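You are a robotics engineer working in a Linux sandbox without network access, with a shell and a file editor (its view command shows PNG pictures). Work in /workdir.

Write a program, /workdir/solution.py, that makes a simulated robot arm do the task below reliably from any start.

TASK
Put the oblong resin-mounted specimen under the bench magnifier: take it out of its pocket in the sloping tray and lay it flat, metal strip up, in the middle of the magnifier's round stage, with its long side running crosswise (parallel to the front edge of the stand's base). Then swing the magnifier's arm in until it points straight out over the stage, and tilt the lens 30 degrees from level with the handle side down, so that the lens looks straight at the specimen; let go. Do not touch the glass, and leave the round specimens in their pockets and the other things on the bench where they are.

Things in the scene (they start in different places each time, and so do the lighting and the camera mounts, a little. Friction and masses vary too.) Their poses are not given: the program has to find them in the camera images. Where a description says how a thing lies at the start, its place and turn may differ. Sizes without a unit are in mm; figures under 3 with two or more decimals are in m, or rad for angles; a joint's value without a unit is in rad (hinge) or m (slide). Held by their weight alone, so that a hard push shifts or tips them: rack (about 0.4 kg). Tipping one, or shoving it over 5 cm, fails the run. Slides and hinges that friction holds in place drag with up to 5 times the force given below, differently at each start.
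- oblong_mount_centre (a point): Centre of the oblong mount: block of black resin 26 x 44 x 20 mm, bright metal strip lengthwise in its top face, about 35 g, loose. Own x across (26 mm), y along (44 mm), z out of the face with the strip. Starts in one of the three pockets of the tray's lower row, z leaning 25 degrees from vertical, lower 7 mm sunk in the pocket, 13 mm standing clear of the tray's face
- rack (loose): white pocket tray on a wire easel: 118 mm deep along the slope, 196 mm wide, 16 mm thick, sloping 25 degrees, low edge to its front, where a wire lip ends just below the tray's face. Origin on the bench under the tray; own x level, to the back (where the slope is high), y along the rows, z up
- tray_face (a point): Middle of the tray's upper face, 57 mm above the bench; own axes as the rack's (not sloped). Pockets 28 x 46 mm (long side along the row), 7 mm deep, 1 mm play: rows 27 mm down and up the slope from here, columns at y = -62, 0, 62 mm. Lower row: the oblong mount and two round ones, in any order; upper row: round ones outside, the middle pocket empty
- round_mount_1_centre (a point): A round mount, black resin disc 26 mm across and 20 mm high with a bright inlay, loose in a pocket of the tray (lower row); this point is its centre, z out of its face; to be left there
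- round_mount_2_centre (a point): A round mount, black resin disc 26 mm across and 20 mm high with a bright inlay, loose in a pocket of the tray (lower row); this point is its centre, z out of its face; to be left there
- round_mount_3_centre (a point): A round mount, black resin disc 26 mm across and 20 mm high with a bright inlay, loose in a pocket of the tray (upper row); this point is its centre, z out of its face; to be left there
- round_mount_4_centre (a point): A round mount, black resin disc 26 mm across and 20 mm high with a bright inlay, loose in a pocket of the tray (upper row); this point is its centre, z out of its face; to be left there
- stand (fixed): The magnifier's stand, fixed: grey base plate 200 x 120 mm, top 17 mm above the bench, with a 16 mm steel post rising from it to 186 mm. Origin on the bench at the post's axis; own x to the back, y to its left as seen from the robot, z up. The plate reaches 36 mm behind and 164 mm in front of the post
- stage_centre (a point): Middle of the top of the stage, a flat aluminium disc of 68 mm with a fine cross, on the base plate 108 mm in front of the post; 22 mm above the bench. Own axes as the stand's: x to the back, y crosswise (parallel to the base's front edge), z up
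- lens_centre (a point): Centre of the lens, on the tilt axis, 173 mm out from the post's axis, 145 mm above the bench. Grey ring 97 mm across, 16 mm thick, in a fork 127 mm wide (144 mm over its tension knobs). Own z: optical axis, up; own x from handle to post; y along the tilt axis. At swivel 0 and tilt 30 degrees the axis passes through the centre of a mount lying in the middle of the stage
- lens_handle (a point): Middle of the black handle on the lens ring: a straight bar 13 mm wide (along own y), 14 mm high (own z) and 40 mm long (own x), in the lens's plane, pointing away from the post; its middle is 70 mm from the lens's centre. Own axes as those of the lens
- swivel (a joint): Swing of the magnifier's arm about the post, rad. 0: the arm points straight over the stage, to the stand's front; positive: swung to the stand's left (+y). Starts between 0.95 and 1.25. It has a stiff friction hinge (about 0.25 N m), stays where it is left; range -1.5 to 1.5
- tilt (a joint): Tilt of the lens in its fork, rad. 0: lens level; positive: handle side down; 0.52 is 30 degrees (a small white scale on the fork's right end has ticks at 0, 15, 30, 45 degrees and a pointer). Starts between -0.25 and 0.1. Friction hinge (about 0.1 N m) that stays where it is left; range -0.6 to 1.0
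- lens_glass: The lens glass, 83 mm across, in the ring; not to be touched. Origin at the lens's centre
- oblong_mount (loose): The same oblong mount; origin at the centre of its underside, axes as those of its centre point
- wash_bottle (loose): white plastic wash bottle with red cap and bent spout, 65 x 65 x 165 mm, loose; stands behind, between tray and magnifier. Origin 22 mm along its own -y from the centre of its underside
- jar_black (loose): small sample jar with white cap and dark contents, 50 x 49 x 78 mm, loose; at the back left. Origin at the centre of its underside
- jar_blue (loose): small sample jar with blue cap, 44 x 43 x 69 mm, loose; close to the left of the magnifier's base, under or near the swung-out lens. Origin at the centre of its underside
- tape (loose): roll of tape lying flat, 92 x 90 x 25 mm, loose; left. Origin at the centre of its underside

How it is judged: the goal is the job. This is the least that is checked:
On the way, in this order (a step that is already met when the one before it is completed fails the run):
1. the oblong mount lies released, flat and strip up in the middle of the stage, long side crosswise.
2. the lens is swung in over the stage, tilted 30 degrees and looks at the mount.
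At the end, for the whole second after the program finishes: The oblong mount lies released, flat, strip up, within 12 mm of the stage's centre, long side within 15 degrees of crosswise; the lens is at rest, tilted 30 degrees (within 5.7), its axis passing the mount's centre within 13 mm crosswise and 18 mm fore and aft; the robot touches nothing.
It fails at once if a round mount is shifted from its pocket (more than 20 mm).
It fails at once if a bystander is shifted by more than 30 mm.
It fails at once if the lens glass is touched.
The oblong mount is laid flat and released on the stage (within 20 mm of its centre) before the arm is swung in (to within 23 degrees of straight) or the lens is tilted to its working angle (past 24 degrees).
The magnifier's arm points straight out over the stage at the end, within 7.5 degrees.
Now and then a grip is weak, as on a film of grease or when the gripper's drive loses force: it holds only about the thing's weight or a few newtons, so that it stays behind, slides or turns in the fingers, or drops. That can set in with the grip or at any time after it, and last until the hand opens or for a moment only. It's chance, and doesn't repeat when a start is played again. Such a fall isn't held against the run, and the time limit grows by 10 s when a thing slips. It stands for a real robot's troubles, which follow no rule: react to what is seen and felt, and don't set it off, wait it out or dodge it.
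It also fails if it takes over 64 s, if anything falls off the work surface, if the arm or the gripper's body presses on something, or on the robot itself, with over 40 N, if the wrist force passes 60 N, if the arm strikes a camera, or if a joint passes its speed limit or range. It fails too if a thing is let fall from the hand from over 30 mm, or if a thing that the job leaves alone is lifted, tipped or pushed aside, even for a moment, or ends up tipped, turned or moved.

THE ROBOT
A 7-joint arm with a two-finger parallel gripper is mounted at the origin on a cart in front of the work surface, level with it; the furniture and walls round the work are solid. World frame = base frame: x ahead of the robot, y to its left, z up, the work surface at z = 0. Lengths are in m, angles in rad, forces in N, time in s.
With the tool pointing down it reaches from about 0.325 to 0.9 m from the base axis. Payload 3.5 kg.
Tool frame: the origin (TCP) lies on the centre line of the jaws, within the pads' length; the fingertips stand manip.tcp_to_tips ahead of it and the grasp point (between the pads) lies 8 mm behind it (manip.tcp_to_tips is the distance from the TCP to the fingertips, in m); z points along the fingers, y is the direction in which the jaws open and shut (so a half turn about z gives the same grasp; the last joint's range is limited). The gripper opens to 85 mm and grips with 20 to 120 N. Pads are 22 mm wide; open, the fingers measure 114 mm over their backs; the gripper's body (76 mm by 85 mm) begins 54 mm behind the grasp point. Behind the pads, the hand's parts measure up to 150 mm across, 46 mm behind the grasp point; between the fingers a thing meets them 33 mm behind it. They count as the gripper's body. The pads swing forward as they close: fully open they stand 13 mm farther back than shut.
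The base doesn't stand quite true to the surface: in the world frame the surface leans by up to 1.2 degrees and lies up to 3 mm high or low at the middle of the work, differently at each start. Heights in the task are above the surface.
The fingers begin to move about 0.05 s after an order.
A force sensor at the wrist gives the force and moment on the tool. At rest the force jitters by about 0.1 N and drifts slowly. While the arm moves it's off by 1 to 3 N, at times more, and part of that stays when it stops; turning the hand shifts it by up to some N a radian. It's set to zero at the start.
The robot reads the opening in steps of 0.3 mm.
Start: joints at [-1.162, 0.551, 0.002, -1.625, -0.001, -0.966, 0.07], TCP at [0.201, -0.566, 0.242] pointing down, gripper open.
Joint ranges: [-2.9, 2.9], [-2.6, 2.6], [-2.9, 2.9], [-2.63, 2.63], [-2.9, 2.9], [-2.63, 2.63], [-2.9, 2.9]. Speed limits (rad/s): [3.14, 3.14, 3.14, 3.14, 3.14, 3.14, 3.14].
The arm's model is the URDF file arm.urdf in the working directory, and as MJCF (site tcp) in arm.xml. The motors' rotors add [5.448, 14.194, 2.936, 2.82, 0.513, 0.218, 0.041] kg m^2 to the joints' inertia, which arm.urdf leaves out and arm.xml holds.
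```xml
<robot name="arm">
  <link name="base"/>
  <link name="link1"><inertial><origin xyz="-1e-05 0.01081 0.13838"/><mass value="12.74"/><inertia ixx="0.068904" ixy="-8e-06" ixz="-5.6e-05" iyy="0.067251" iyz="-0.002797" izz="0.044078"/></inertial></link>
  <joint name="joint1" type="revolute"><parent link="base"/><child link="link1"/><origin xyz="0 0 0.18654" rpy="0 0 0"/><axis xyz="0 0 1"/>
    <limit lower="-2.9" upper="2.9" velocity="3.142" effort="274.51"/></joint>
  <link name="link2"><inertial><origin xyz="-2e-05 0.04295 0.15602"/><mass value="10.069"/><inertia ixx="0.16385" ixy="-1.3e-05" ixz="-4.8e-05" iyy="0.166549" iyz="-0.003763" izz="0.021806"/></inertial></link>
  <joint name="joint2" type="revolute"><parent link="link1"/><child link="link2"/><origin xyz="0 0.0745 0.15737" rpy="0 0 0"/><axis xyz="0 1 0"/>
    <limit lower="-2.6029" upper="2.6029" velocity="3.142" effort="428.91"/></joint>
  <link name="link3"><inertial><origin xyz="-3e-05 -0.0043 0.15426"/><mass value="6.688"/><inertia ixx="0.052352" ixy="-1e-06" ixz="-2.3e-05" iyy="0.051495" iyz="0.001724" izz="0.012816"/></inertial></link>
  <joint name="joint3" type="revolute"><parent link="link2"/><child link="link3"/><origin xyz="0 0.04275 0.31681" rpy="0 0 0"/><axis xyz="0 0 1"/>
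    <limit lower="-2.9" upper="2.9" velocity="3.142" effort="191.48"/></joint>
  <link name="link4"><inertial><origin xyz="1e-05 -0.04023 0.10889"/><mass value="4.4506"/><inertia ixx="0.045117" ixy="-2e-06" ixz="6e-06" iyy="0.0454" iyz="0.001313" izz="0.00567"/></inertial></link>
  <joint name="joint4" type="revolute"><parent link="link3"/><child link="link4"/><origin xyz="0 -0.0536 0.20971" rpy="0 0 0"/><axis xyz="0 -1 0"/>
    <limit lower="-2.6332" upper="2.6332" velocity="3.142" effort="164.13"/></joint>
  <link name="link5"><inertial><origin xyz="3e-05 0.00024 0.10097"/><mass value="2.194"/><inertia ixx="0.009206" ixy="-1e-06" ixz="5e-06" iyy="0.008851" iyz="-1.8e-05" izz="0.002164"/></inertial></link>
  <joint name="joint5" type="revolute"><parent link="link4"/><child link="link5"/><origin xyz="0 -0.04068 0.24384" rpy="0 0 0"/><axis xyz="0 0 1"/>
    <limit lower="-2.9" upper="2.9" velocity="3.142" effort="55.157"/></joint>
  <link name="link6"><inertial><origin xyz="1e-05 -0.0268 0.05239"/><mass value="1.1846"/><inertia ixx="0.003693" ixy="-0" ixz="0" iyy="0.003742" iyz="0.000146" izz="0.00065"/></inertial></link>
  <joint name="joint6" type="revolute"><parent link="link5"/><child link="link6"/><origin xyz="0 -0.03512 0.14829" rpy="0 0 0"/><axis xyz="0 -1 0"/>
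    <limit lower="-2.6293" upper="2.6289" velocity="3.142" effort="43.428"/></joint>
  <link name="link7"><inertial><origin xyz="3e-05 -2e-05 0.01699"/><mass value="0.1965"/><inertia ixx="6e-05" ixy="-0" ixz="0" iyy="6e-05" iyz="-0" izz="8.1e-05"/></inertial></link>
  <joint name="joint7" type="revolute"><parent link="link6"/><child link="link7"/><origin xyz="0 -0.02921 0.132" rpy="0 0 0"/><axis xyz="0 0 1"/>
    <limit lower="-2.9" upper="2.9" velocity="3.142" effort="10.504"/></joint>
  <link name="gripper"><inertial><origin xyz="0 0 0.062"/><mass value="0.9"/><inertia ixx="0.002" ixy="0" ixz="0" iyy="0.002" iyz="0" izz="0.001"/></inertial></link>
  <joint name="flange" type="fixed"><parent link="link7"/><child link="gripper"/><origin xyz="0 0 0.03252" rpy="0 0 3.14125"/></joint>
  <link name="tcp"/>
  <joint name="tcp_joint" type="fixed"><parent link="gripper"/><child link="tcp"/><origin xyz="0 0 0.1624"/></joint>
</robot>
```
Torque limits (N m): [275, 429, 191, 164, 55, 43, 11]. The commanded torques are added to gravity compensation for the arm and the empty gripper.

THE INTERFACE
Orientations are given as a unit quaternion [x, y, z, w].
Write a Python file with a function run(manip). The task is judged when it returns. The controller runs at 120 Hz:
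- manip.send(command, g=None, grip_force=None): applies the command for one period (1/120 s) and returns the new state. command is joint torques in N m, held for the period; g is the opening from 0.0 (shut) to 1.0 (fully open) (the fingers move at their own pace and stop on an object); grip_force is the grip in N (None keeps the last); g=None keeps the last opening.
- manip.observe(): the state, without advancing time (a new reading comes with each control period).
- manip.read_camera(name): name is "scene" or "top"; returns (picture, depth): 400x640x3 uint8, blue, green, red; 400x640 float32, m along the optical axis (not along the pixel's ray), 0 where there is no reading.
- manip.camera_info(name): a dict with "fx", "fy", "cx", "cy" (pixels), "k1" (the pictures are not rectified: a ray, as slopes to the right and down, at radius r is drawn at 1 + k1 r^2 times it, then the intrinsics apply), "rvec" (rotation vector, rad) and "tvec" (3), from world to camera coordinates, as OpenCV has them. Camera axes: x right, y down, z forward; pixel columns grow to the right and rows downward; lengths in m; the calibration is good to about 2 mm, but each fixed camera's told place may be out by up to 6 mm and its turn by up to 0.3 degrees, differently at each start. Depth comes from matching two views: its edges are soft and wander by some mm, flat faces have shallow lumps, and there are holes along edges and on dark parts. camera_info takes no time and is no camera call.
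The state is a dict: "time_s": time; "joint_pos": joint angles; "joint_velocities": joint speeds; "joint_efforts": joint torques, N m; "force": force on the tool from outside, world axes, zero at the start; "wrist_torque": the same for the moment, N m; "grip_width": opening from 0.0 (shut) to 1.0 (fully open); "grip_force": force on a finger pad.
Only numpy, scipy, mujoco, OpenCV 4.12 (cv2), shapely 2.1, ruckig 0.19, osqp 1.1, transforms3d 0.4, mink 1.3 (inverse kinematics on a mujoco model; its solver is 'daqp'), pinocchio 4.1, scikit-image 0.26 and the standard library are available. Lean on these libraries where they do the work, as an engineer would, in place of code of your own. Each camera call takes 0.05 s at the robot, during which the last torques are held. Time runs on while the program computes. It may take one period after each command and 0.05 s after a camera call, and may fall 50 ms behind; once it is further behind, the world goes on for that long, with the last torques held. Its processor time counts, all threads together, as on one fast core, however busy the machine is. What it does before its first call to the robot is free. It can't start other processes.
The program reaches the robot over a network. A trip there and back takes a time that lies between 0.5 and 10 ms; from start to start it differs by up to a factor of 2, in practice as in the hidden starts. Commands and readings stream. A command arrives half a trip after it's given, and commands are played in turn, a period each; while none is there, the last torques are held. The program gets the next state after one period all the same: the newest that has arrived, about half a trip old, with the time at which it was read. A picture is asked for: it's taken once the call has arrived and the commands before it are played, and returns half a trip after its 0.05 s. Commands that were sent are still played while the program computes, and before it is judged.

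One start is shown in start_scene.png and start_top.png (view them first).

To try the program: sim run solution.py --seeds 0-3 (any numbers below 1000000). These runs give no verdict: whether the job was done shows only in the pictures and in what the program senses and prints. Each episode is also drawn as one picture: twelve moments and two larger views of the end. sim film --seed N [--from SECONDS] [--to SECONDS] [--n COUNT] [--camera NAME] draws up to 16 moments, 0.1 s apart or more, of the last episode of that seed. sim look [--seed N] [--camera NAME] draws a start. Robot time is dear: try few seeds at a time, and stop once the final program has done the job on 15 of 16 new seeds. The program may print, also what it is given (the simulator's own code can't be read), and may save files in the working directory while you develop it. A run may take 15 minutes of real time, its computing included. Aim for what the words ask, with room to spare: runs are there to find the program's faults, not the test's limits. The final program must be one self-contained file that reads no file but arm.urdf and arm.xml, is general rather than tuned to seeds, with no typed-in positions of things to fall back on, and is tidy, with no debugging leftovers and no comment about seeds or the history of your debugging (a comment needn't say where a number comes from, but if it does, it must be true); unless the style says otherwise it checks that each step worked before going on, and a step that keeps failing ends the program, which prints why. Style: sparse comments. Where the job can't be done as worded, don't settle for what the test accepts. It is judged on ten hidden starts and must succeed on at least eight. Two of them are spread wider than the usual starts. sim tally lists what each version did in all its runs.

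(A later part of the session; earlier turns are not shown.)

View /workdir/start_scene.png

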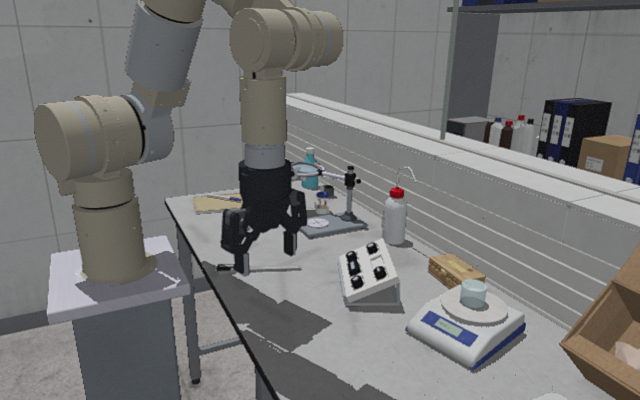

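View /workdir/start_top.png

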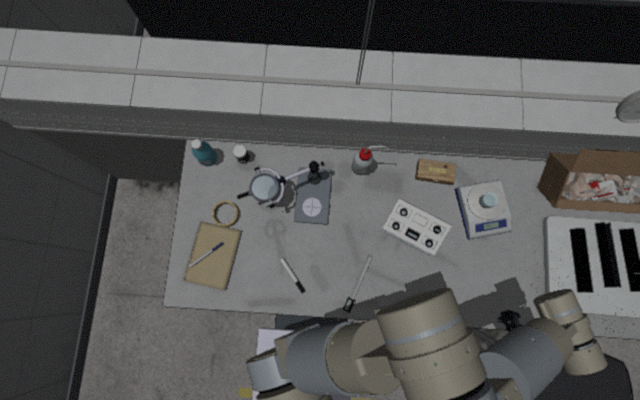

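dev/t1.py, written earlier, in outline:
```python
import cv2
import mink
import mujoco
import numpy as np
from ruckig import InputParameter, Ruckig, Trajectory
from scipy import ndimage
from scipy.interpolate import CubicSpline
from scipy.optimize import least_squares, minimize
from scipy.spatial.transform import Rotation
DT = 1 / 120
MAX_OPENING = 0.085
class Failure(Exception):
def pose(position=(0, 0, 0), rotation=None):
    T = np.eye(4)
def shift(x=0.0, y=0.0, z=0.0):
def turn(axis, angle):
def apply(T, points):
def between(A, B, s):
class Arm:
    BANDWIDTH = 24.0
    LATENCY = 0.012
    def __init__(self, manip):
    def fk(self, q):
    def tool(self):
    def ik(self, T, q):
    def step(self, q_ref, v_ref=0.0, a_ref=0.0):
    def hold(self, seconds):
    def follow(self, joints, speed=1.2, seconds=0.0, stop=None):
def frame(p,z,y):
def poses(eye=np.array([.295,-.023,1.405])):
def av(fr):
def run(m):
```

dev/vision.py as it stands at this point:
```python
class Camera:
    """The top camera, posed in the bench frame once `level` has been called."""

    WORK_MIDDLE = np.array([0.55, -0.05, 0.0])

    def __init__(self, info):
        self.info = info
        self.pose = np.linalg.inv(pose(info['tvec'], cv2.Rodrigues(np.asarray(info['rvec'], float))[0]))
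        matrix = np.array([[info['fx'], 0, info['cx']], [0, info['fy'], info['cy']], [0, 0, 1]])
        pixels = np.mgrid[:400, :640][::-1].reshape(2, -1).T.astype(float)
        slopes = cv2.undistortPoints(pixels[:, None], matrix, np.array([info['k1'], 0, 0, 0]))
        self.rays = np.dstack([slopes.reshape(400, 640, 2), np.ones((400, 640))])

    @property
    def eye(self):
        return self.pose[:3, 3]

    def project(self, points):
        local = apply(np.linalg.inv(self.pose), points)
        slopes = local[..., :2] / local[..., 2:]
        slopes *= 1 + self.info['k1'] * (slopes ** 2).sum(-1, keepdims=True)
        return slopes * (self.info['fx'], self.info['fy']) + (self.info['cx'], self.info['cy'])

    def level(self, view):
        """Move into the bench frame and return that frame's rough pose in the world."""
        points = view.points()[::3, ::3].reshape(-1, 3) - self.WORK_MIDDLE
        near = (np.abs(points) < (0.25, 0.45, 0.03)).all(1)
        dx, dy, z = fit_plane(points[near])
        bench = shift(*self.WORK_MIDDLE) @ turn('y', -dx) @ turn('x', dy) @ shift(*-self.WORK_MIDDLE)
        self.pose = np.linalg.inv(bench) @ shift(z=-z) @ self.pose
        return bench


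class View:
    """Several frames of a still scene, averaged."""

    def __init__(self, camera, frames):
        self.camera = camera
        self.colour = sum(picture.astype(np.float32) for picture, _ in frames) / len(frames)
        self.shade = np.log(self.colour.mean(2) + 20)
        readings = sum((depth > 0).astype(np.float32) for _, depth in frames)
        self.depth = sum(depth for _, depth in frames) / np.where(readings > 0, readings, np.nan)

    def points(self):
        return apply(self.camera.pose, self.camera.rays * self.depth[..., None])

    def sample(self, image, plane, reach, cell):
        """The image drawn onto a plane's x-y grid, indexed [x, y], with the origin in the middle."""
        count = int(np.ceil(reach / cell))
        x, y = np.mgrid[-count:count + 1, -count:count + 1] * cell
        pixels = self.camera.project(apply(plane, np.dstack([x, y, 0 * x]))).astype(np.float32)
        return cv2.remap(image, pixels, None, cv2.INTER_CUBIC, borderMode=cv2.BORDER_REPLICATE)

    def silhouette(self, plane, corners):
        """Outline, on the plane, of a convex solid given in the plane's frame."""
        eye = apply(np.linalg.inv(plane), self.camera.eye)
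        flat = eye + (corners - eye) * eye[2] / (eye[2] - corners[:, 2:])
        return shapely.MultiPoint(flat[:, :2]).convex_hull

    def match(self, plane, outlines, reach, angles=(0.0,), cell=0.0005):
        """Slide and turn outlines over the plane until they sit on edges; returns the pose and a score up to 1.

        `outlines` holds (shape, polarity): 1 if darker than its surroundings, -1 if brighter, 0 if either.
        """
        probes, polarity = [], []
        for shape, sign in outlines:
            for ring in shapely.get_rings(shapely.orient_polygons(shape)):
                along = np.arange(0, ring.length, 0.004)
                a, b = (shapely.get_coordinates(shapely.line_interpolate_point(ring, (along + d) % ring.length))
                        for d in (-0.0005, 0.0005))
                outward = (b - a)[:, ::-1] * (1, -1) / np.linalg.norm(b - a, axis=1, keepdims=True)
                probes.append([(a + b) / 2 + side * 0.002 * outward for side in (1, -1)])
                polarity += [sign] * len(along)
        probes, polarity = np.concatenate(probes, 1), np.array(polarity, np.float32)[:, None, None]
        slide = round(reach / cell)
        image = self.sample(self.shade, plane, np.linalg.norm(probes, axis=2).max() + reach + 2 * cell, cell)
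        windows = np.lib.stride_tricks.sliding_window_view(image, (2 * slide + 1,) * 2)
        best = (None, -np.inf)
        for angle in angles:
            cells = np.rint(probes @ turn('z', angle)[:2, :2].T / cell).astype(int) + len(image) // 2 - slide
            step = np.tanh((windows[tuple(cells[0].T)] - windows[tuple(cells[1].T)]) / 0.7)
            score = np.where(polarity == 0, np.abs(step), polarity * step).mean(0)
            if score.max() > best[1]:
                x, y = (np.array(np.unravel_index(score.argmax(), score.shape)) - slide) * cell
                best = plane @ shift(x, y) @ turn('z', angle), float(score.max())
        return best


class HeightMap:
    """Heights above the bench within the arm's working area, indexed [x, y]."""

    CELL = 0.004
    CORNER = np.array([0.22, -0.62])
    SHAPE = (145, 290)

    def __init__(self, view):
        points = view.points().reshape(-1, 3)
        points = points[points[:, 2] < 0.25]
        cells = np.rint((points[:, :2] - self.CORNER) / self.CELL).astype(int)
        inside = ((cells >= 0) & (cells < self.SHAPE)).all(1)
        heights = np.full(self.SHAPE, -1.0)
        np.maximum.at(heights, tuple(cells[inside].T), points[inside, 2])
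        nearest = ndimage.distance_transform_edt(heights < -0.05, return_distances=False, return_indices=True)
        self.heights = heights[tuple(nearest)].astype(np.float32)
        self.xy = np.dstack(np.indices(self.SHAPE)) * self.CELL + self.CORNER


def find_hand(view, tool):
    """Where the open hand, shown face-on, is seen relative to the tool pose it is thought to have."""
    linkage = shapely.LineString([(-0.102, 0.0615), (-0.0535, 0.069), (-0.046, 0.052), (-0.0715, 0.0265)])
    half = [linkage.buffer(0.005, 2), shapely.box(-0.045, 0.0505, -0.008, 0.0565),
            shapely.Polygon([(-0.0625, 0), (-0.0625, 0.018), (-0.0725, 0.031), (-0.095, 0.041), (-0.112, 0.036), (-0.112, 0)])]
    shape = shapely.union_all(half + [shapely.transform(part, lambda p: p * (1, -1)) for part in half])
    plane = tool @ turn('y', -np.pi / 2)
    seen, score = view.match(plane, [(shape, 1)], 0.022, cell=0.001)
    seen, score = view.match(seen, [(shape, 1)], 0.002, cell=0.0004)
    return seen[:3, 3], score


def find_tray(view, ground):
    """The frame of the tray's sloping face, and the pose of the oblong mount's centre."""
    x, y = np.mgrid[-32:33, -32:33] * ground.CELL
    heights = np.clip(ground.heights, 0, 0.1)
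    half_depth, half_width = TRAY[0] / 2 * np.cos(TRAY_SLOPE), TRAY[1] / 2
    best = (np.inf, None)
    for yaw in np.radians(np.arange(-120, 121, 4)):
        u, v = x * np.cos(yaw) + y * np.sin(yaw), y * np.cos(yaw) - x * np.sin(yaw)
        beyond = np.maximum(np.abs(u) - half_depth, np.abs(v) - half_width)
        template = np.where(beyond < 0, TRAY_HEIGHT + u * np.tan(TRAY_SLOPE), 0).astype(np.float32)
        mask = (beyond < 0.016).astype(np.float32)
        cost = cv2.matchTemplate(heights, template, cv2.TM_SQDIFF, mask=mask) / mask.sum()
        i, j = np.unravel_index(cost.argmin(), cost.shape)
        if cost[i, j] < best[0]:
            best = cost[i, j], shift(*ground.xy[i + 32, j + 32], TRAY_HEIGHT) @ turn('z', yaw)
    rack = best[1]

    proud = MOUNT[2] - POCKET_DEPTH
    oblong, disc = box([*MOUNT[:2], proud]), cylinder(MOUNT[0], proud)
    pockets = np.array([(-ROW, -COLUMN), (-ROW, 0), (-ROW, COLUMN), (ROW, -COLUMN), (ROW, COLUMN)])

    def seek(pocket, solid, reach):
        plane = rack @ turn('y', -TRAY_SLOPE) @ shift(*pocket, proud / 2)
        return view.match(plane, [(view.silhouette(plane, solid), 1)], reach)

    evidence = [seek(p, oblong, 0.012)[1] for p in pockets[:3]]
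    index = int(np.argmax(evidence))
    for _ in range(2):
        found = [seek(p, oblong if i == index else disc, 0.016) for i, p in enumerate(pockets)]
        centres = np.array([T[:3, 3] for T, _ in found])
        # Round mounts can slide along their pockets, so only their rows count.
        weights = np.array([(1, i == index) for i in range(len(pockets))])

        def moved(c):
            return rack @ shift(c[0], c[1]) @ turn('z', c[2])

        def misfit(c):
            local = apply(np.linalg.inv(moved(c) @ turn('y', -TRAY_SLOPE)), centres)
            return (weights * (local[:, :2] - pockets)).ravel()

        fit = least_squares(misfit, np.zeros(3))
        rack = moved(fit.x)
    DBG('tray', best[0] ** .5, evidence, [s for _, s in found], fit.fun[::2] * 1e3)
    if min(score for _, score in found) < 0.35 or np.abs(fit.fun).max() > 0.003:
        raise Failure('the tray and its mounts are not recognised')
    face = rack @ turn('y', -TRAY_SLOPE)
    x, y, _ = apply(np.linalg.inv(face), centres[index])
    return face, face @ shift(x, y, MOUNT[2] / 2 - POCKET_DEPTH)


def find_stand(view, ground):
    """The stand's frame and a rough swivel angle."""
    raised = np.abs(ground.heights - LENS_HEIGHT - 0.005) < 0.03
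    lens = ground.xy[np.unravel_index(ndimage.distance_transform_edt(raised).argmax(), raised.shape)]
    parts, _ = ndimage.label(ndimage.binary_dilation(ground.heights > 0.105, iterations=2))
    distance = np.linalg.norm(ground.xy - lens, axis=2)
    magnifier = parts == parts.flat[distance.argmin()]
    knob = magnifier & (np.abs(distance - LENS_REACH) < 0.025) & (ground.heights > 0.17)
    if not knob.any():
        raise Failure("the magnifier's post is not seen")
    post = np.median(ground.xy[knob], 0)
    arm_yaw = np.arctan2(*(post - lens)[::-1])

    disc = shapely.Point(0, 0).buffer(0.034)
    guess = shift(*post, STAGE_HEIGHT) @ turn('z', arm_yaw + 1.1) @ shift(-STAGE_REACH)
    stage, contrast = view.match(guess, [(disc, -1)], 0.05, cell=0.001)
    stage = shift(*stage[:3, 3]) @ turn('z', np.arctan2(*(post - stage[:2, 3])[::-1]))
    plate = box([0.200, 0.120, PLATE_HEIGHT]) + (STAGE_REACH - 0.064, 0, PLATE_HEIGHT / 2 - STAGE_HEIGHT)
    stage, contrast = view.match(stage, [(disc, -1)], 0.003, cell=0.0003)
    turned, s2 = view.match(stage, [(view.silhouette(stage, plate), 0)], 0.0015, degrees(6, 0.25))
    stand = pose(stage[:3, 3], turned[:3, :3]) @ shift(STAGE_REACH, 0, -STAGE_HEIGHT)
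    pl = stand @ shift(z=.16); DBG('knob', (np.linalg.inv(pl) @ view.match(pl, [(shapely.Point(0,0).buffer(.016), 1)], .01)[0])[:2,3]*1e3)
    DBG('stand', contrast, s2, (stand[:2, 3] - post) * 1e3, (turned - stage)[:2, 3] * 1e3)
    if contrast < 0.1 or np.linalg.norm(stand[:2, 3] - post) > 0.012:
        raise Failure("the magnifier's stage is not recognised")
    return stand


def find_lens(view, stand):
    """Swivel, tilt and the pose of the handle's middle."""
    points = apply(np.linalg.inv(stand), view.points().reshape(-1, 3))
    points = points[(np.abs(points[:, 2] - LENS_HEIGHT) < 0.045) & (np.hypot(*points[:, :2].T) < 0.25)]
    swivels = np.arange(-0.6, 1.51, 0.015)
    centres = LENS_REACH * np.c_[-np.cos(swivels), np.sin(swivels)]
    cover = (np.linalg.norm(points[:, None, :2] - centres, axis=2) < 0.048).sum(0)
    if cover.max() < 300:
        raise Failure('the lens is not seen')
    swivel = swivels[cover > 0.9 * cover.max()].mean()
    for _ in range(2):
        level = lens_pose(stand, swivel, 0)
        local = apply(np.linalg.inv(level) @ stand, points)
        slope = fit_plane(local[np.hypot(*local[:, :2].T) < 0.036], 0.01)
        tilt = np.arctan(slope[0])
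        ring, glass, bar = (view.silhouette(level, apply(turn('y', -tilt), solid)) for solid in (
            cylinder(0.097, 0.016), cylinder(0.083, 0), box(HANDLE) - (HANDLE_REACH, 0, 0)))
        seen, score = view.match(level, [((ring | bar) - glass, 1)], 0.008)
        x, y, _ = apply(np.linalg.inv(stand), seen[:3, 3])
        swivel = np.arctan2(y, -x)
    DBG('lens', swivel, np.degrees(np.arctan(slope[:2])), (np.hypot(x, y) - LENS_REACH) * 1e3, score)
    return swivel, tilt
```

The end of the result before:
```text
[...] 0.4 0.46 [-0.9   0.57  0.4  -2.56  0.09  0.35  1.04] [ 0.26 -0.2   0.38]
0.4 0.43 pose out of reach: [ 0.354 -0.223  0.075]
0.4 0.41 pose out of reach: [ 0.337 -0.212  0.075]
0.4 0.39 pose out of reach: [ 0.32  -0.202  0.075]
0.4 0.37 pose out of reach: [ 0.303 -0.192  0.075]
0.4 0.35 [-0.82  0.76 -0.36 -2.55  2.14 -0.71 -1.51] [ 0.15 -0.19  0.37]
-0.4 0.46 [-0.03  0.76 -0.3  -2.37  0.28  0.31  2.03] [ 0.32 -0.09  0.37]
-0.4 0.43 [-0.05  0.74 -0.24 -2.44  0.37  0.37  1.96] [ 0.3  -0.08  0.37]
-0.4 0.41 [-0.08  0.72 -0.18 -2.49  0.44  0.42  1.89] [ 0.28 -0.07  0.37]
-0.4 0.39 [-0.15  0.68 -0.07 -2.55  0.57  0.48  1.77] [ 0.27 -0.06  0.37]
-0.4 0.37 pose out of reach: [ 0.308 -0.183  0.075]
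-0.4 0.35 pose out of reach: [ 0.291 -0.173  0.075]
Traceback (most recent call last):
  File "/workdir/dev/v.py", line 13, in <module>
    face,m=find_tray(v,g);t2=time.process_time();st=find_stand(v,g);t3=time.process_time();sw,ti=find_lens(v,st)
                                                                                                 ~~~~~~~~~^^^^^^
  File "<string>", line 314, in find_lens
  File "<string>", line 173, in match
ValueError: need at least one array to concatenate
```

```bash
cd /workdir; sed -i 's/shapely.get_rings(shapely.orient_polygons(shape))/shapely.get_rings(shapely.get_parts(shapely.orient_polygons(shape)))/' dev/vision.py
OMP_NUM_THREADS=1 OPENBLAS_NUM_THREADS=1 python dev/v.py | grep -E "knob|lens|^stand"
cat > dev/v2.py <<'E'
from t1 import *
class M:
    def observe(s): return {'joint_pos':np.array([-1.162, 0.551, 0.002, -1.625, -0.001, -0.966, 0.07])}
a=Arm(M())
for dy in(0,.4,-.4):
 for r in (.43,.40,.37):
  T=turn('z',-.55)@shift(r,0,.048)@turn('z',dy)@turn('y',-.436)@shift(z=.03)@turn('x',np.pi)@turn('z',np.pi/2)
  for q3 in(-1.2,-.7,.7,1.2):
   try:
    q=a.ik(T,np.array([-.55-.9*q3,.6,q3,-2.4,.7*q3,-.4,1.5]));a.fk(q);print(dy,r,q3,q.round(2),a.data.xpos[4].round(2),a.data.xpos[6].round(2))
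   except Failure as e: print(dy,r,q3,'no')
E
python dev/v2.py
```

```text
knob [-5.5 -1. ]
stand 0.328 0.238 [0.201 4.896] [-0.687 -1.424]
lens 1.086 [-6.933  4.218] -2.5 0.336
knob [-5.  0.]
stand 0.309 0.263 [2.201 1.105] [-1.465  0.594]
lens 1.118 [-15.304  -0.737] 2.0 0.293
knob [-4.5 -1.5]
stand 0.329 0.21 [0.328 2.336] [0.047 0.498]
lens 1.006 [ 1.632 -1.611] -3.0 0.339
knob [-4.5  0.5]
stand 0.274 0.198 [ 1.523 -1.352] [-0.493 -0.082]
lens 1.035 [-12.942   0.781] 1.0 0.235
knob [-6. -1.]
stand 0.199 0.199 [0.554 3.258] [-1.152 -1.386]
lens 1.039 [-2.99   0.446] -0.5 0.328
knob [-5.  0.]
stand 0.303 0.265 [-4.187 -5.73 ] [1.491 0.528]
lens 0.936 [-1.185  1.633] 0.501 0.281
knob [-2.   0.5]
stand 0.198 0.187 [ 0.017 -1.114] [-0.976 -1.024]
lens 1.066 [ 2.162 -0.21 ] -1.0 0.229
knob [-4.5  1.5]
stand 0.299 0.212 [-1.06  -0.516] [-0.978 -0.542]
lens 1.178 [4.715 3.064] 0.5 0.341
0 0.43 -1.2 [-0.44  0.64  0.05 -2.58  0.18  0.52  1.53] [ 0.31 -0.08  0.76] [ 0.25 -0.12  0.37]
0 0.43 -0.7 [-0.41  0.65  0.01 -2.58  0.13  0.53  1.59] [ 0.32 -0.07  0.76] [ 0.25 -0.12  0.37]
0 0.43 0.7 [-0.5   0.62  0.12 -2.58  0.27  0.51  1.44] [ 0.3  -0.09  0.77] [ 0.26 -0.12  0.37]
0 0.43 1.2 [-0.5   0.62  0.13 -2.58  0.27  0.51  1.44] [ 0.3  -0.09  0.77] [ 0.26 -0.12  0.37]
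0 0.4 -1.2 no
0 0.4 -0.7 no
0 0.4 0.7 no
0 0.4 1.2 no
0 0.37 -1.2 no
0 0.37 -0.7 no
0 0.37 0.7 no
0 0.37 1.2 [-0.41  0.83 -0.62 -2.53  2.35 -0.78 -1.01] [ 0.37 -0.08  0.72] [ 0.19 -0.14  0.38]
0.4 0.43 -1.2 no
0.4 0.43 -0.7 no
0.4 0.43 0.7 no
0.4 0.43 1.2 no
0.4 0.4 -1.2 no
0.4 0.4 -0.7 no
0.4 0.4 0.7 no
0.4 0.4 1.2 no
0.4 0.37 -1.2 no
0.4 0.37 -0.7 no
0.4 0.37 0.7 no
0.4 0.37 1.2 [-0.8   0.72 -0.32 -2.51  2.12 -0.64 -1.43] [ 0.28 -0.2   0.75] [ 0.17 -0.2   0.37]
-0.4 0.43 -1.2 [-0.09  0.72 -0.2  -2.44  0.45  0.37  1.86] [0.34 0.04 0.75] [ 0.3  -0.08  0.37]
-0.4 0.43 -0.7 [-0.03  0.75 -0.26 -2.45  0.32  0.38  2.01] [0.35 0.05 0.74] [ 0.29 -0.08  0.37]
-0.4 0.43 0.7 [-0.22  0.66 -0.06 -2.43  0.69  0.37  1.56] [ 0.33 -0.01  0.76] [ 0.3  -0.09  0.37]
-0.4 0.43 1.2 [-0.38  0.61  0.12 -2.45  0.9   0.42  1.31] [ 0.31 -0.06  0.77] [ 0.31 -0.09  0.37]
-0.4 0.4 -1.2 [-0.17  0.67 -0.06 -2.52  0.6   0.45  1.71] [0.33 0.01 0.76] [ 0.27 -0.07  0.37]
-0.4 0.4 -0.7 [-0.1   0.71 -0.14 -2.52  0.48  0.45  1.86] [0.34 0.03 0.75] [ 0.27 -0.06  0.37]
-0.4 0.4 0.7 [-0.33  0.62  0.11 -2.53  0.79  0.49  1.48] [ 0.32 -0.04  0.77] [ 0.28 -0.07  0.37]
-0.4 0.4 1.2 [-0.54  0.59  0.37 -2.57  0.98  0.58  1.27] [ 0.3  -0.1   0.77] [ 0.28 -0.08  0.38]
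-0.4 0.37 -1.2 no
-0.4 0.37 -0.7 no
-0.4 0.37 0.7 no
-0.4 0.37 1.2 no
```

```bash
cd /workdir; cat > dev/motion.py <<'E'
class Arm:
    """Path planning and computed-torque control, in the world frame."""

    BANDWIDTH = 24.0
    LATENCY = 0.012
    TORQUE_LIMIT = 0.6 * np.array([275, 429, 191, 164, 55, 43, 11])

    def __init__(self):
        self.model = mujoco.MjModel.from_xml_path('arm.xml')
        self.model.opt.gravity[:] = 0
        self.data = mujoco.MjData(self.model)
        self.config = mink.Configuration(self.model)
        self.tool_task = mink.FrameTask('tcp', 'site', position_cost=1.0, orientation_cost=0.3)
        self.limits = [mink.ConfigurationLimit(self.model, min_distance_from_limits=0.04)]
        self.integral = np.zeros(7)
        self.opening, self.squeeze = MAX_OPENING, 50.0

    def connect(self, manip):
        self.manip = manip
        self.state = manip.observe()
        self.target = np.array(self.state['joint_pos'])

    @property
    def width(self):
        return self.state['grip_width'] * MAX_OPENING

    def fk(self, q):
        self.data.qpos[:] = q
        mujoco.mj_kinematics(self.model, self.data)
        return pose(self.data.site_xpos[0], self.data.site_xmat[0].reshape(3, 3))

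    def tool(self):
        return self.fk(self.state['joint_pos'])

    def ik(self, T, q):
        self.config.update(np.clip(q, *(self.model.jnt_range + (0.04, -0.04)).T))
        self.tool_task.set_target(mink.SE3.from_matrix(T))
        for _ in range(40):
            error = self.tool_task.compute_error(self.config)
            if np.abs(error[:3]).max() < 5e-5 and np.abs(error[3:]).max() < 3e-4:
                return self.config.q.copy()
            step = mink.solve_ik(self.config, [self.tool_task], 1.0, 'daqp', 1e-4, limits=self.limits)
            self.config.integrate_inplace(step / max(1.0, np.abs(step).max() / 0.3), 1.0)
        raise Failure('the arm cannot reach %s' % T[:3, 3].round(3))

    def trace(self, poses, q):
        joints = [q]
        for T in poses:
            joints.append(self.ik(T, joints[-1]))
        if np.abs(np.diff(joints, axis=0)).max() > 0.5:
            raise Failure('the path jumps between arm postures')
        return joints

    def trace_line(self, T, q):
        start = self.fk(q)
        return self.trace([between(start, T, s) for s in np.linspace(0, 1, 7)[1:]], q)

    def posture_for(self, T, then=()):
        """Joints that reach T, or T turned by half, and can go on through the poses in `then`."""
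        azimuth = np.arctan2(T[1, 3], T[0, 3])
        # The last two seeds roll the forearm over, which reaches closer to the base.
        for upper, fore, wrist in ((0.0, 0.0, -0.5), (0.0, 0.3, 0.5), (-0.5, 2.3, -0.7), (0.5, -2.3, -0.7)):
            options = []
            for flip in (np.eye(4), turn('z', np.pi)):
                seed = np.array([azimuth - 0.6 * upper, 0.55, upper, -2.1, fore, wrist, 0.0])
                seed[6] = heading(np.linalg.inv(self.fk(seed)) @ T @ flip)
                try:
                    q = end = self.ik(T @ flip, seed)
                    for onward in then:
                        end = self.trace_line(onward @ flip, end)[-1]
                except Failure:
                    continue
                options.append((abs(q[6] - self.target[6]) + 0.5 * abs(end[6]), q, flip))
            if options:
                return min(options, key=lambda option: option[0])[1:]
        raise Failure('the arm cannot reach %s' % T[:3, 3].round(3))

    def trace_transfer(self, goal):
        """A move in joint space, corrected so that the tool keeps to a ramp round the base."""
        (r0, a0, z0), (r1, a1, z1) = ((np.hypot(x, y), np.arctan2(y, x), z)
                                      for x, y, z in (self.fk(q)[:3, 3] for q in (self.target, goal)))
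        joints = []
        for s in np.linspace(0, 1, 13):
            q = self.target + s * (goal - self.target)
            T = self.fk(q)
            ramp = apply(turn('z', a0 + s * (a1 - a0)), (r0 + s * (r1 - r0), 0, z0 + s * (z1 - z0)))
            try:
                joints.append(self.ik(pose(ramp, T[:3, :3]), q))
            except Failure:
                joints.append(self.ik(pose((*T[:2, 3], max(T[2, 3], ramp[2])), T[:3, :3]), q))
        return joints

    def step(self, q_ref, v_ref=0.0, a_ref=0.0):
        q, v = self.state['joint_pos'], self.state['joint_velocities']
        error, w = q_ref - q, self.BANDWIDTH
        self.integral = np.clip(self.integral + error * DT, -0.002, 0.002)
        self.data.qpos[:], self.data.qvel[:] = q, v
        self.data.qacc[:] = a_ref + w * w * (error + 6.0 * self.integral) + 1.6 * w * (v_ref - v)
        mujoco.mj_inverse(self.model, self.data)
        torque = np.clip(self.data.qfrc_inverse, -self.TORQUE_LIMIT, self.TORQUE_LIMIT)
        self.state = self.manip.send(torque, self.opening / MAX_OPENING, self.squeeze)
        self.target = np.array(q_ref)

    def hold(self, seconds):
        """Stand still; returns the mean force on the tool over the second half of that time."""
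        forces = []
        for _ in range(max(2, round(seconds / DT))):
            self.step(self.target)
            forces.append(self.state['force'])
        return np.mean(forces[len(forces) // 2:], 0)

    def rest(self):
        """Settle and leave the joints to their friction, as the last torques are held during a pause."""
        self.hold(0.15)
        self.state = self.manip.send(np.zeros(7))
        self.integral[:] = 0

    def follow(self, joints, seconds=0.0, force_limit=25.0, along=None):
        """Run through the joint path; False if a force (along a direction, if given) stopped it."""
        path = CubicSpline(np.linspace(0, 1, len(joints)), joints)
        rate = max(np.abs(path(np.linspace(0, 1, 50), 1)).max(), 1e-3)
        request, timing = InputParameter(1), Trajectory(1)
        request.target_position = [1.0]
        request.max_velocity = [min(1.5 / rate, 1 / max(seconds, 0.01))]
        request.max_acceleration = [3.0 / rate]
        request.max_jerk = [18.0 / rate]
        Ruckig(1).calculate(request, timing)
        unloaded = self.hold(0.05)
        force, start = np.zeros(3), self.state['time_s']
        while (t := self.state['time_s'] - start) < timing.duration:
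            (s,), (ds,), _ = timing.at_time(t)
            (s1,), (ds1,), (dds1,) = timing.at_time(min(t + self.LATENCY, timing.duration))
            self.step(path(s), path(s, 1) * ds, path(s1, 2) * ds1 ** 2 + path(s1, 1) * dds1)
            force += 0.5 * (self.state['force'] - unloaded - force)
            if (np.linalg.norm(force) if along is None else force @ along) > force_limit:
                self.target = np.array(self.state['joint_pos'])
                return False
        self.target = joints[-1]
        return True

    def transfer(self, goal):
        if not self.follow(self.trace_transfer(goal)):
            raise Failure('the hand ran into something on its way')

    def line(self, T, speed=0.3, force_limit=25.0, along=None):
        seconds = np.linalg.norm(T[:3, 3] - self.fk(self.target)[:3, 3]) / speed
        return self.follow(self.trace_line(T, self.target), seconds, force_limit, along)

    def slide(self, offset, speed=0.3, force_limit=25.0, along=None):
        return self.line(shift(*offset) @ self.fk(self.target), speed, force_limit, along)

    def touch(self, direction, distance):
        """Creep along a direction until something is met."""
        self.hold(0.1)
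        return not self.slide(direction * distance, 0.014, 3.0, -direction)

    def set_jaws(self, opening):
        """Move the fingers and wait until they stand."""
        self.opening = opening
        self.hold(0.15)
        for _ in range(20):
            before = self.width
            self.hold(0.07)
            if abs(self.width - before) < 0.0005:
                break

    def grip(self):
        """Close the jaws, then shift the hand along them until it no longer pushes sideways."""
        unloaded = self.hold(0.15)
        self.set_jaws(0.0)
        for _ in range(40):
            T = self.fk(self.target)
            push = (self.hold(2 * DT) - unloaded) @ T[:3, 1]
            if abs(push) < 0.7:
                break
            self.target = self.ik(T @ shift(y=np.clip(4e-5 * push, -2e-4, 2e-4)), self.target)

    def holds(self, width):
        return abs(self.width - width) < 0.0035


E
cat > dev/task.py <<'E'
class Job:
    ATTEMPTS = 4
    UP = np.array([0.0, 0.0, 1.0])

    def __init__(self, manip):
        self.arm = Arm()
        self.arm.connect(manip)
        self.manip = manip
        self.camera = Camera(manip.camera_info('top'))
        self.parked = self.arm.target - (0.25, 0, 0, 0, 0, 0, 0)

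    def tips(self, width):
        """How far the fingertips stand ahead of the TCP; the pads swing on 57 mm links."""
        return self.manip.tcp_to_tips - 0.057 + np.sqrt(0.057 ** 2 - (width / 2 - 0.005) ** 2)

    def picture(self, frames=5):
        self.arm.rest()
        return View(self.camera, [self.manip.read_camera('top') for _ in range(frames)])

    def look(self):
        self.arm.transfer(self.parked)
        return self.picture()

    def correct_height(self, error):
        self.bench = shift(z=error) @ self.bench

    def survey(self):
        view = self.first_view = self.look()
        self.bench = self.camera.level(view)
        self.ground = HeightMap(view)
        self.face, self.pocketed = find_tray(view, self.ground)
        self.stand = find_stand(view, self.ground)
        self.swivel, self.tilt = find_lens(view, self.stand)
        self.goal = self.stand @ shift(-STAGE_REACH, 0, STAGE_HEIGHT + MOUNT[2] / 2)

    def calibrate(self):
        """Show the open hand to the camera and take the camera's sideways error out of the bench frame."""
        for place in ((0.46, 0.0, 0.24), (0.44, 0.05, 0.27)):
            facing = unit(place - apply(self.bench, self.camera.eye))
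            across = unit(np.cross((0.4, 0.9, 0.0), facing))
            shown = pose(place, np.c_[facing, across, np.cross(facing, across)])
            self.arm.transfer(self.arm.ik(shown, np.array([-1.0, 1.0, 0.3, -2.0, 1.2, -1.4, 0.0])))
            self.arm.hold(0.1)
            view = self.picture(4)
            tool = np.linalg.inv(self.bench) @ self.arm.tool()
            seen, score = find_hand(view, tool)
            error = seen - tool[:3, 3]
            DBG('hand', error * 1e3, score)
            if score > 0.25:
                self.bench = self.bench @ shift(*(facing * error[2] / facing[2] - error))
                return
        raise Failure('the hand is not recognised in the top camera')

    def pick(self, mount):
        """Lift the mount across its width. Returns its pose in the tool frame, or None if it stayed."""
        arm, gap = self.arm, MOUNT[0] + 0.013
        normal = (self.bench @ mount)[:3, 2]
        floor = POCKET_DEPTH - MOUNT[2] / 2
        landed = self.bench @ mount @ shift(z=floor + self.tips(gap)) @ HAND_DOWN @ turn('z', np.pi / 2)
        near, clear = (shift(*normal * height) @ landed for height in (0.007, 0.026))
        above = pose((*clear[:2, 3], 0.17), clear[:3, :3])
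        q, flip = arm.posture_for(above, [clear, landed])
        arm.opening = gap
        arm.transfer(q)
        if not (arm.line(clear @ flip, force_limit=12) and arm.line(near @ flip, 0.06, 8) and arm.touch(-normal, 0.014)):
            raise Failure('the fingers did not land beside the mount')
        error = (arm.tool() - landed)[:3, 3] @ normal
        DBG('tray touch', error * 1e3)
        self.correct_height(error / normal[2])
        arm.slide(normal * 0.003)
        arm.grip()
        DBG('grip', arm.width * 1e3, arm.state['grip_force'], (np.linalg.inv(landed @ flip) @ arm.tool())[:3, 3] * 1e3)
        held = np.linalg.inv(arm.tool()) @ self.bench @ mount
        held[1, 3] = 0
        arm.slide(normal * 0.02, 0.06)
        return held if arm.holds(MOUNT[0]) else None

    def place(self, held):
        arm = self.arm
        arm.slide(self.UP * (0.125 - arm.tool()[2, 3]))
        laid = self.bench @ self.goal @ np.linalg.inv(held)
        q, flip = arm.posture_for(shift(z=0.09) @ laid, [laid])
        arm.transfer(q)
        arm.line(shift(z=0.009) @ laid @ flip, 0.2, 10)
        touched = arm.touch(-self.UP, 0.018)
        error = arm.tool()[2, 3] - laid[2, 3]
        DBG('stage touch', touched, error * 1e3, arm.width * 1e3)
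        if touched and abs(error) < 0.003:
            self.correct_height(error)
        arm.slide(self.UP * 0.0005)
        arm.set_jaws(MOUNT[0] + 0.016)
        arm.slide(self.UP * 0.14)

    def lay_mount(self):
        held = self.pick(self.pocketed)
        self.place(held)
        view = self.look()
        plane = self.goal
        seen, score = view.match(plane, [(view.silhouette(plane, box(MOUNT)), 1)], 0.008, degrees(8, 1))
        DBG('laid', (np.linalg.inv(plane) @ seen)[:2, 3] * 1e3, np.degrees(heading(np.linalg.inv(plane) @ seen)), score)

    def swing(self):
        """Grip the handle and lead it round the post. True if it was still between the pads at the end."""
        arm = self.arm
        x, _, z = apply(turn('y', -self.tilt), (-HANDLE_REACH - 0.005, 0, 0))
        arc = [self.bench @ lens_pose(self.stand, swivel, 0) @ shift(x, 0, z - 0.002) @ HAND_DOWN
               for swivel in np.linspace(self.swivel, 0, 13)]
        q, flip = arm.posture_for(shift(z=0.10) @ arc[0], arc[::4])
        arm.opening = 0.04
        arm.transfer(q)
        if not (arm.line(shift(z=0.035) @ arc[0] @ flip, force_limit=12) and arm.line(arc[0] @ flip, 0.07, 8)):
            return False
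        arm.grip()
        DBG('handle', arm.width * 1e3, arm.state['grip_force'], (np.linalg.inv(arc[0] @ flip) @ arm.tool())[:3, 3] * 1e3)
        swung = (arm.holds(HANDLE[1])
                 and arm.follow(arm.trace([T @ flip for T in arc[1:]], arm.target), 2.0 * abs(self.swivel), 35))
        arm.hold(0.25)
        DBG('swung', arm.width * 1e3, arm.state['force'], (np.linalg.inv(arc[-1] @ flip) @ arm.tool())[:3, 3] * 1e3)
        swung = swung and arm.holds(HANDLE[1])
        arm.set_jaws(0.03)
        arm.slide(self.UP * 0.045)
        return swung

    def press(self):
        """Push the handle down with the shut fingertips; where they stop sets the tilt."""
        arm = self.arm
        arc = []
        for tilt in np.linspace(self.tilt - 0.2, WORKING_TILT, 9):
            x, _, z = apply(turn('y', -tilt), (-0.068, 0, HANDLE[2] / 2))
            arc.append(self.bench @ lens_pose(self.stand, self.swivel, 0)
                       @ shift(x - PAD_WIDTH / 2, 0, z + self.tips(0)) @ HAND_DOWN)
        q, flip = arm.posture_for(shift(z=0.01) @ arc[0], arc[::4])
        arm.set_jaws(0.0)
        arm.transfer(q)
        arm.line(arc[0] @ flip)
        arm.follow(arm.trace([T @ flip for T in arc[1:]], arm.target), 1.8)
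        arm.hold(0.2)
        DBG('pressed', arm.state['force'], (np.linalg.inv(arc[-1] @ flip) @ arm.tool())[:3, 3] * 1e3)
        arm.slide(self.UP * 0.13)

    def aim_lens(self):
        if self.swing():
            self.swivel = 0.0
            self.press()
        view = self.look()
        find_lens(view, self.stand)


def run(manip):
    job = Job(manip)
    try:
        job.survey()
        job.calibrate()
        job.lay_mount()
        job.aim_lens()
    except Failure as reason:
        print('Stopped:', reason)
E
sed -i 's/^WORKING_TILT = .*/&\nPAD_WIDTH = 0.022\nHAND_DOWN = np.diag([1.0, -1.0, -1.0, 1.0])/' dev/head.py
sed -i "/DBG('knob'/d" dev/vision.py
cat > dev/devtail.py <<'E'

import pickle, time, os
_J=[None]; _LOG=[]; _VIEWS=[]; _TXT=[]
def DBG(*a):
    t=_J[0].state['time_s'] if _J[0] else 0
    print('%.1f'%t,*[x if isinstance(x,(str,bool)) else np.round(x,2).tolist() for x in a])
_step=Arm.step
def _s(self,*a):
    _J[0]=self; _step(self,*a); s=self.state
    _LOG.append(np.r_[s['time_s'],s['joint_pos'],self.target,s['force'],s['grip_width']*85,s['grip_force'],self.opening*1e3])
Arm.step=_s
_pic=Job.picture; _JOB=[]
def _p(self,*a):
    v=_pic(self,*a); _JOB[:]=[self]; _VIEWS.append((self.arm.state['time_s'],v.colour.astype('f2'),v.depth.astype('f4'))); return v
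Job.picture=_p
_run=run
def run(m):
    try: _run(m)
    finally:
        j=_JOB[0]; sc=np.mean([m.read_camera('scene')[0] for _ in range(3)],0).astype('f2')
        key='%.5f'%m.camera_info('top')['tvec'][0]; print('key',key)
        pickle.dump(dict(log=np.array(_LOG),views=_VIEWS,scene=sc,info={c:m.camera_info(c) for c in('top','scene')},**{k:getattr(j,k,None) for k in('bench','stand','face','pocketed')}),open('/workdir/data/r%s.pkl'%key,'wb'))
E
cat > dev/build.sh <<'E'
cd /workdir/dev; cat head.py vision.py motion.py task.py > core.py; cat core.py devtail.py > full.py
E
cat > dev/plan.py <<'E'
from core import *
import time
a=Arm();rng=np.random.default_rng(0)
cal=np.array([-0.96,1.02,0.3,-2.05,1.18,-1.45,0.06])
def stats(J):
    P=CubicSpline(np.linspace(0,1,len(J)),J);s=np.linspace(0,1,60);T=np.array([a.fk(q) for q in P(s)])
    return 'zmin %.3f tilt %2.0f rate %.1f curv %4.1f lim %.2f'%(T[:,2,3].min(),np.degrees(np.arccos(-T[:,2,2])).max(),abs(P(s,1)).max(),abs(P(s,2)).max(),(a.model.jnt_range[:,1]-abs(P(s))).min())
for r in (.36,.39,.42,.46,.55,.68):
  for dy in (-.6,0,.6):
    m=turn('z',rng.uniform(-.75,-.3))@shift(r,0,.048)@turn('z',dy)@turn('y',-TRAY_SLOPE)
    landed=m@shift(z=.006)@HAND_DOWN@turn('z',np.pi/2);clear=shift(*m[:3,2]*.026)@landed;above=pose((*clear[:2,3],.17),clear[:3,:3])
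    a.target=cal;t=time.time()
    try:
        q,f=a.posture_for(above,[clear,landed]);t=time.time()-t;s1=stats(a.trace_transfer(q))
        a.target=a.trace_line(shift(z=-.045)@above@f,q)[-1]
        laid=shift(rng.uniform(.45,.62),rng.uniform(-.05,.15),.04)@turn('z',rng.uniform(-.3,.3))@HAND_DOWN@turn('z',np.pi/2)
        q2,f=a.posture_for(shift(z=.09)@laid,[laid]);s2=stats(a.trace_transfer(q2))
        print(r,dy,'%.2f'%t,q.round(1),s1,'|',q2.round(1),s2)
    except Failure as e: print(r,dy,e)
E
sh dev/build.sh; python dev/plan.py
```

```text
0.36 -0.6 0.01 [ 0.6  0.6 -0.7 -2.5  0.   0.1 -0.5] zmin 0.170 tilt 95 rate 4.7 curv 16.3 lim 0.15 | [-0.   0.6  0.  -2.  -0.  -0.6 -1.3] zmin 0.125 tilt 25 rate 1.5 curv  2.4 lim 0.09
0.36 0 0.02 [-0.2  0.4 -0.5 -2.4  1.8 -0.3 -0.4] zmin 0.170 tilt 95 rate 3.9 curv 24.3 lim 0.19 | [ 0.1  0.7  0.1 -1.7 -0.1 -0.7 -1.5] zmin 0.125 tilt 25 rate 3.7 curv  9.1 lim 0.14
0.36 0.6 0.01 [-1.3  0.2  0.6 -2.6  1.1 -0.2 -0.3] zmin 0.170 tilt 95 rate 1.9 curv 13.2 lim 0.05 | [ 0.2  0.7  0.1 -1.7 -0.1 -0.8 -1. ] zmin 0.125 tilt 31 rate 2.1 curv  5.1 lim 0.07
0.39 -0.6 0.01 [ 0.6  0.6 -0.7 -2.4 -0.   0.  -0.5] zmin 0.170 tilt 95 rate 4.5 curv 14.2 lim 0.21 | [ 0.3  0.5 -0.  -2.1  0.  -0.5 -1.1] zmin 0.125 tilt 25 rate 1.3 curv  1.8 lim 0.16
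0.39 0 0.02 [-0.2  0.4 -0.4 -2.4  1.7 -0.2 -0.2] zmin 0.170 tilt 95 rate 5.0 curv 50.6 lim 0.25 | [ 0.1  0.6  0.  -1.9 -0.  -0.6 -1.4] zmin 0.125 tilt 25 rate 3.4 curv  9.0 lim 0.21
0.39 0.6 0.01 [-0.6  0.5 -0.6 -2.6 -1.4  0.6 -1.1] zmin 0.170 tilt 95 rate 7.0 curv 127.0 lim 0.06 | [ 0.3  0.5 -0.  -2.1  0.  -0.5 -1.4] zmin 0.125 tilt 25 rate 2.9 curv 26.1 lim 0.04
0.42 -0.6 0.01 [ 0.4  0.6 -0.6 -2.4 -0.1  0.  -0.5] zmin 0.170 tilt 95 rate 4.4 curv 12.1 lim 0.27 | [ 0.3  0.6  0.  -1.9 -0.  -0.6 -1.5] zmin 0.125 tilt 25 rate 1.3 curv  1.5 lim 0.23
0.42 0 0.03 [-0.3  0.4 -0.3 -2.3  1.5 -0.1  0.1] zmin 0.170 tilt 95 rate 5.5 curv 63.9 lim 0.30 | [ 0.2  0.6  0.  -1.8 -0.  -0.7 -1.2] zmin 0.125 tilt 25 rate 3.1 curv  7.1 lim 0.28
0.42 0.6 0.03 [-0.6  0.5 -0.5 -2.2  1.3 -0.6 -0.5] zmin 0.170 tilt 95 rate 1.9 curv  6.4 lim 0.43 | [ 0.1  0.7  0.  -1.8 -0.  -0.7 -1.3] zmin 0.125 tilt 25 rate 2.3 curv  3.9 lim 0.38
0.46 -0.6 0.01 [ 0.3  0.7 -0.6 -2.3 -0.1 -0.  -0.5] zmin 0.170 tilt 95 rate 4.2 curv  9.8 lim 0.35 | [ 0.2  0.7  0.1 -1.7 -0.1 -0.8 -1.1] zmin 0.125 tilt 25 rate 1.3 curv  1.2 lim 0.32
0.46 0 0.01 [-0.3  0.4 -0.1 -2.4  0.1  0.1  1.6] zmin 0.170 tilt 95 rate 4.0 curv 20.4 lim 0.21 | [ 0.2  0.6  0.  -2.  -0.  -0.6  1.9] zmin 0.125 tilt 25 rate 1.0 curv  0.6 lim 0.16
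0.46 0.6 0.01 [-1.3  0.3  0.7 -2.4  0.6 -0.2  0.4] zmin 0.170 tilt 95 rate 2.6 curv  8.9 lim 0.19 | [ 0.   0.7  0.1 -1.7 -0.1 -0.7  1.6] zmin 0.125 tilt 25 rate 1.5 curv  3.2 lim 0.15
0.55 -0.6 0.01 [-0.1  0.7 -0.5 -2.1 -0.2 -0.1 -0.5] zmin 0.170 tilt 95 rate 4.0 curv  8.2 lim 0.54 | [ 0.2  0.7  0.1 -1.7 -0.1 -0.7 -1.1] zmin 0.125 tilt 25 rate 1.0 curv  0.7 lim 0.52
0.55 0 0.01 [-0.2  0.5 -0.1 -2.2  0.  -0.  -1.5] zmin 0.170 tilt 95 rate 3.6 curv 10.5 lim 0.41 | [ 0.1  0.5 -0.  -2.1  0.  -0.5 -1.2] zmin 0.125 tilt 25 rate 0.7 curv  0.2 lim 0.38
0.55 0.6 0.01 [-1.   0.4  0.5 -2.2  0.4 -0.2  0.6] zmin 0.170 tilt 95 rate 2.6 curv  6.3 lim 0.42 | [ 0.   0.7  0.  -1.8 -0.  -0.7 -1.2] zmin 0.125 tilt 25 rate 1.8 curv  0.8 lim 0.39
0.68 -0.6 0.01 [-0.1  0.8 -0.4 -1.8 -0.2 -0.3 -0.5] zmin 0.170 tilt 95 rate 3.7 curv  7.5 lim 0.58 | [ 0.   0.6  0.  -2.  -0.  -0.6 -1.6] zmin 0.125 tilt 25 rate 1.2 curv  0.4 lim 0.60
0.68 0 0.01 [-0.5  0.6 -0.1 -1.9 -0.  -0.2 -1.5] zmin 0.170 tilt 95 rate 3.2 curv  5.5 lim 0.58 | [ 0.   0.6  0.  -1.8 -0.  -0.7 -1.7] zmin 0.125 tilt 25 rate 0.6 curv  0.2 lim 0.71
0.68 0.6 0.01 [-0.9  0.6  0.3 -1.9  0.2 -0.4  0.7] zmin 0.170 tilt 95 rate 2.4 curv  4.0 lim 0.58 | [ 0.3  0.5 -0.  -2.1  0.  -0.5  1.6] zmin 0.125 tilt 25 rate 1.3 curv  0.3 lim 0.57
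```

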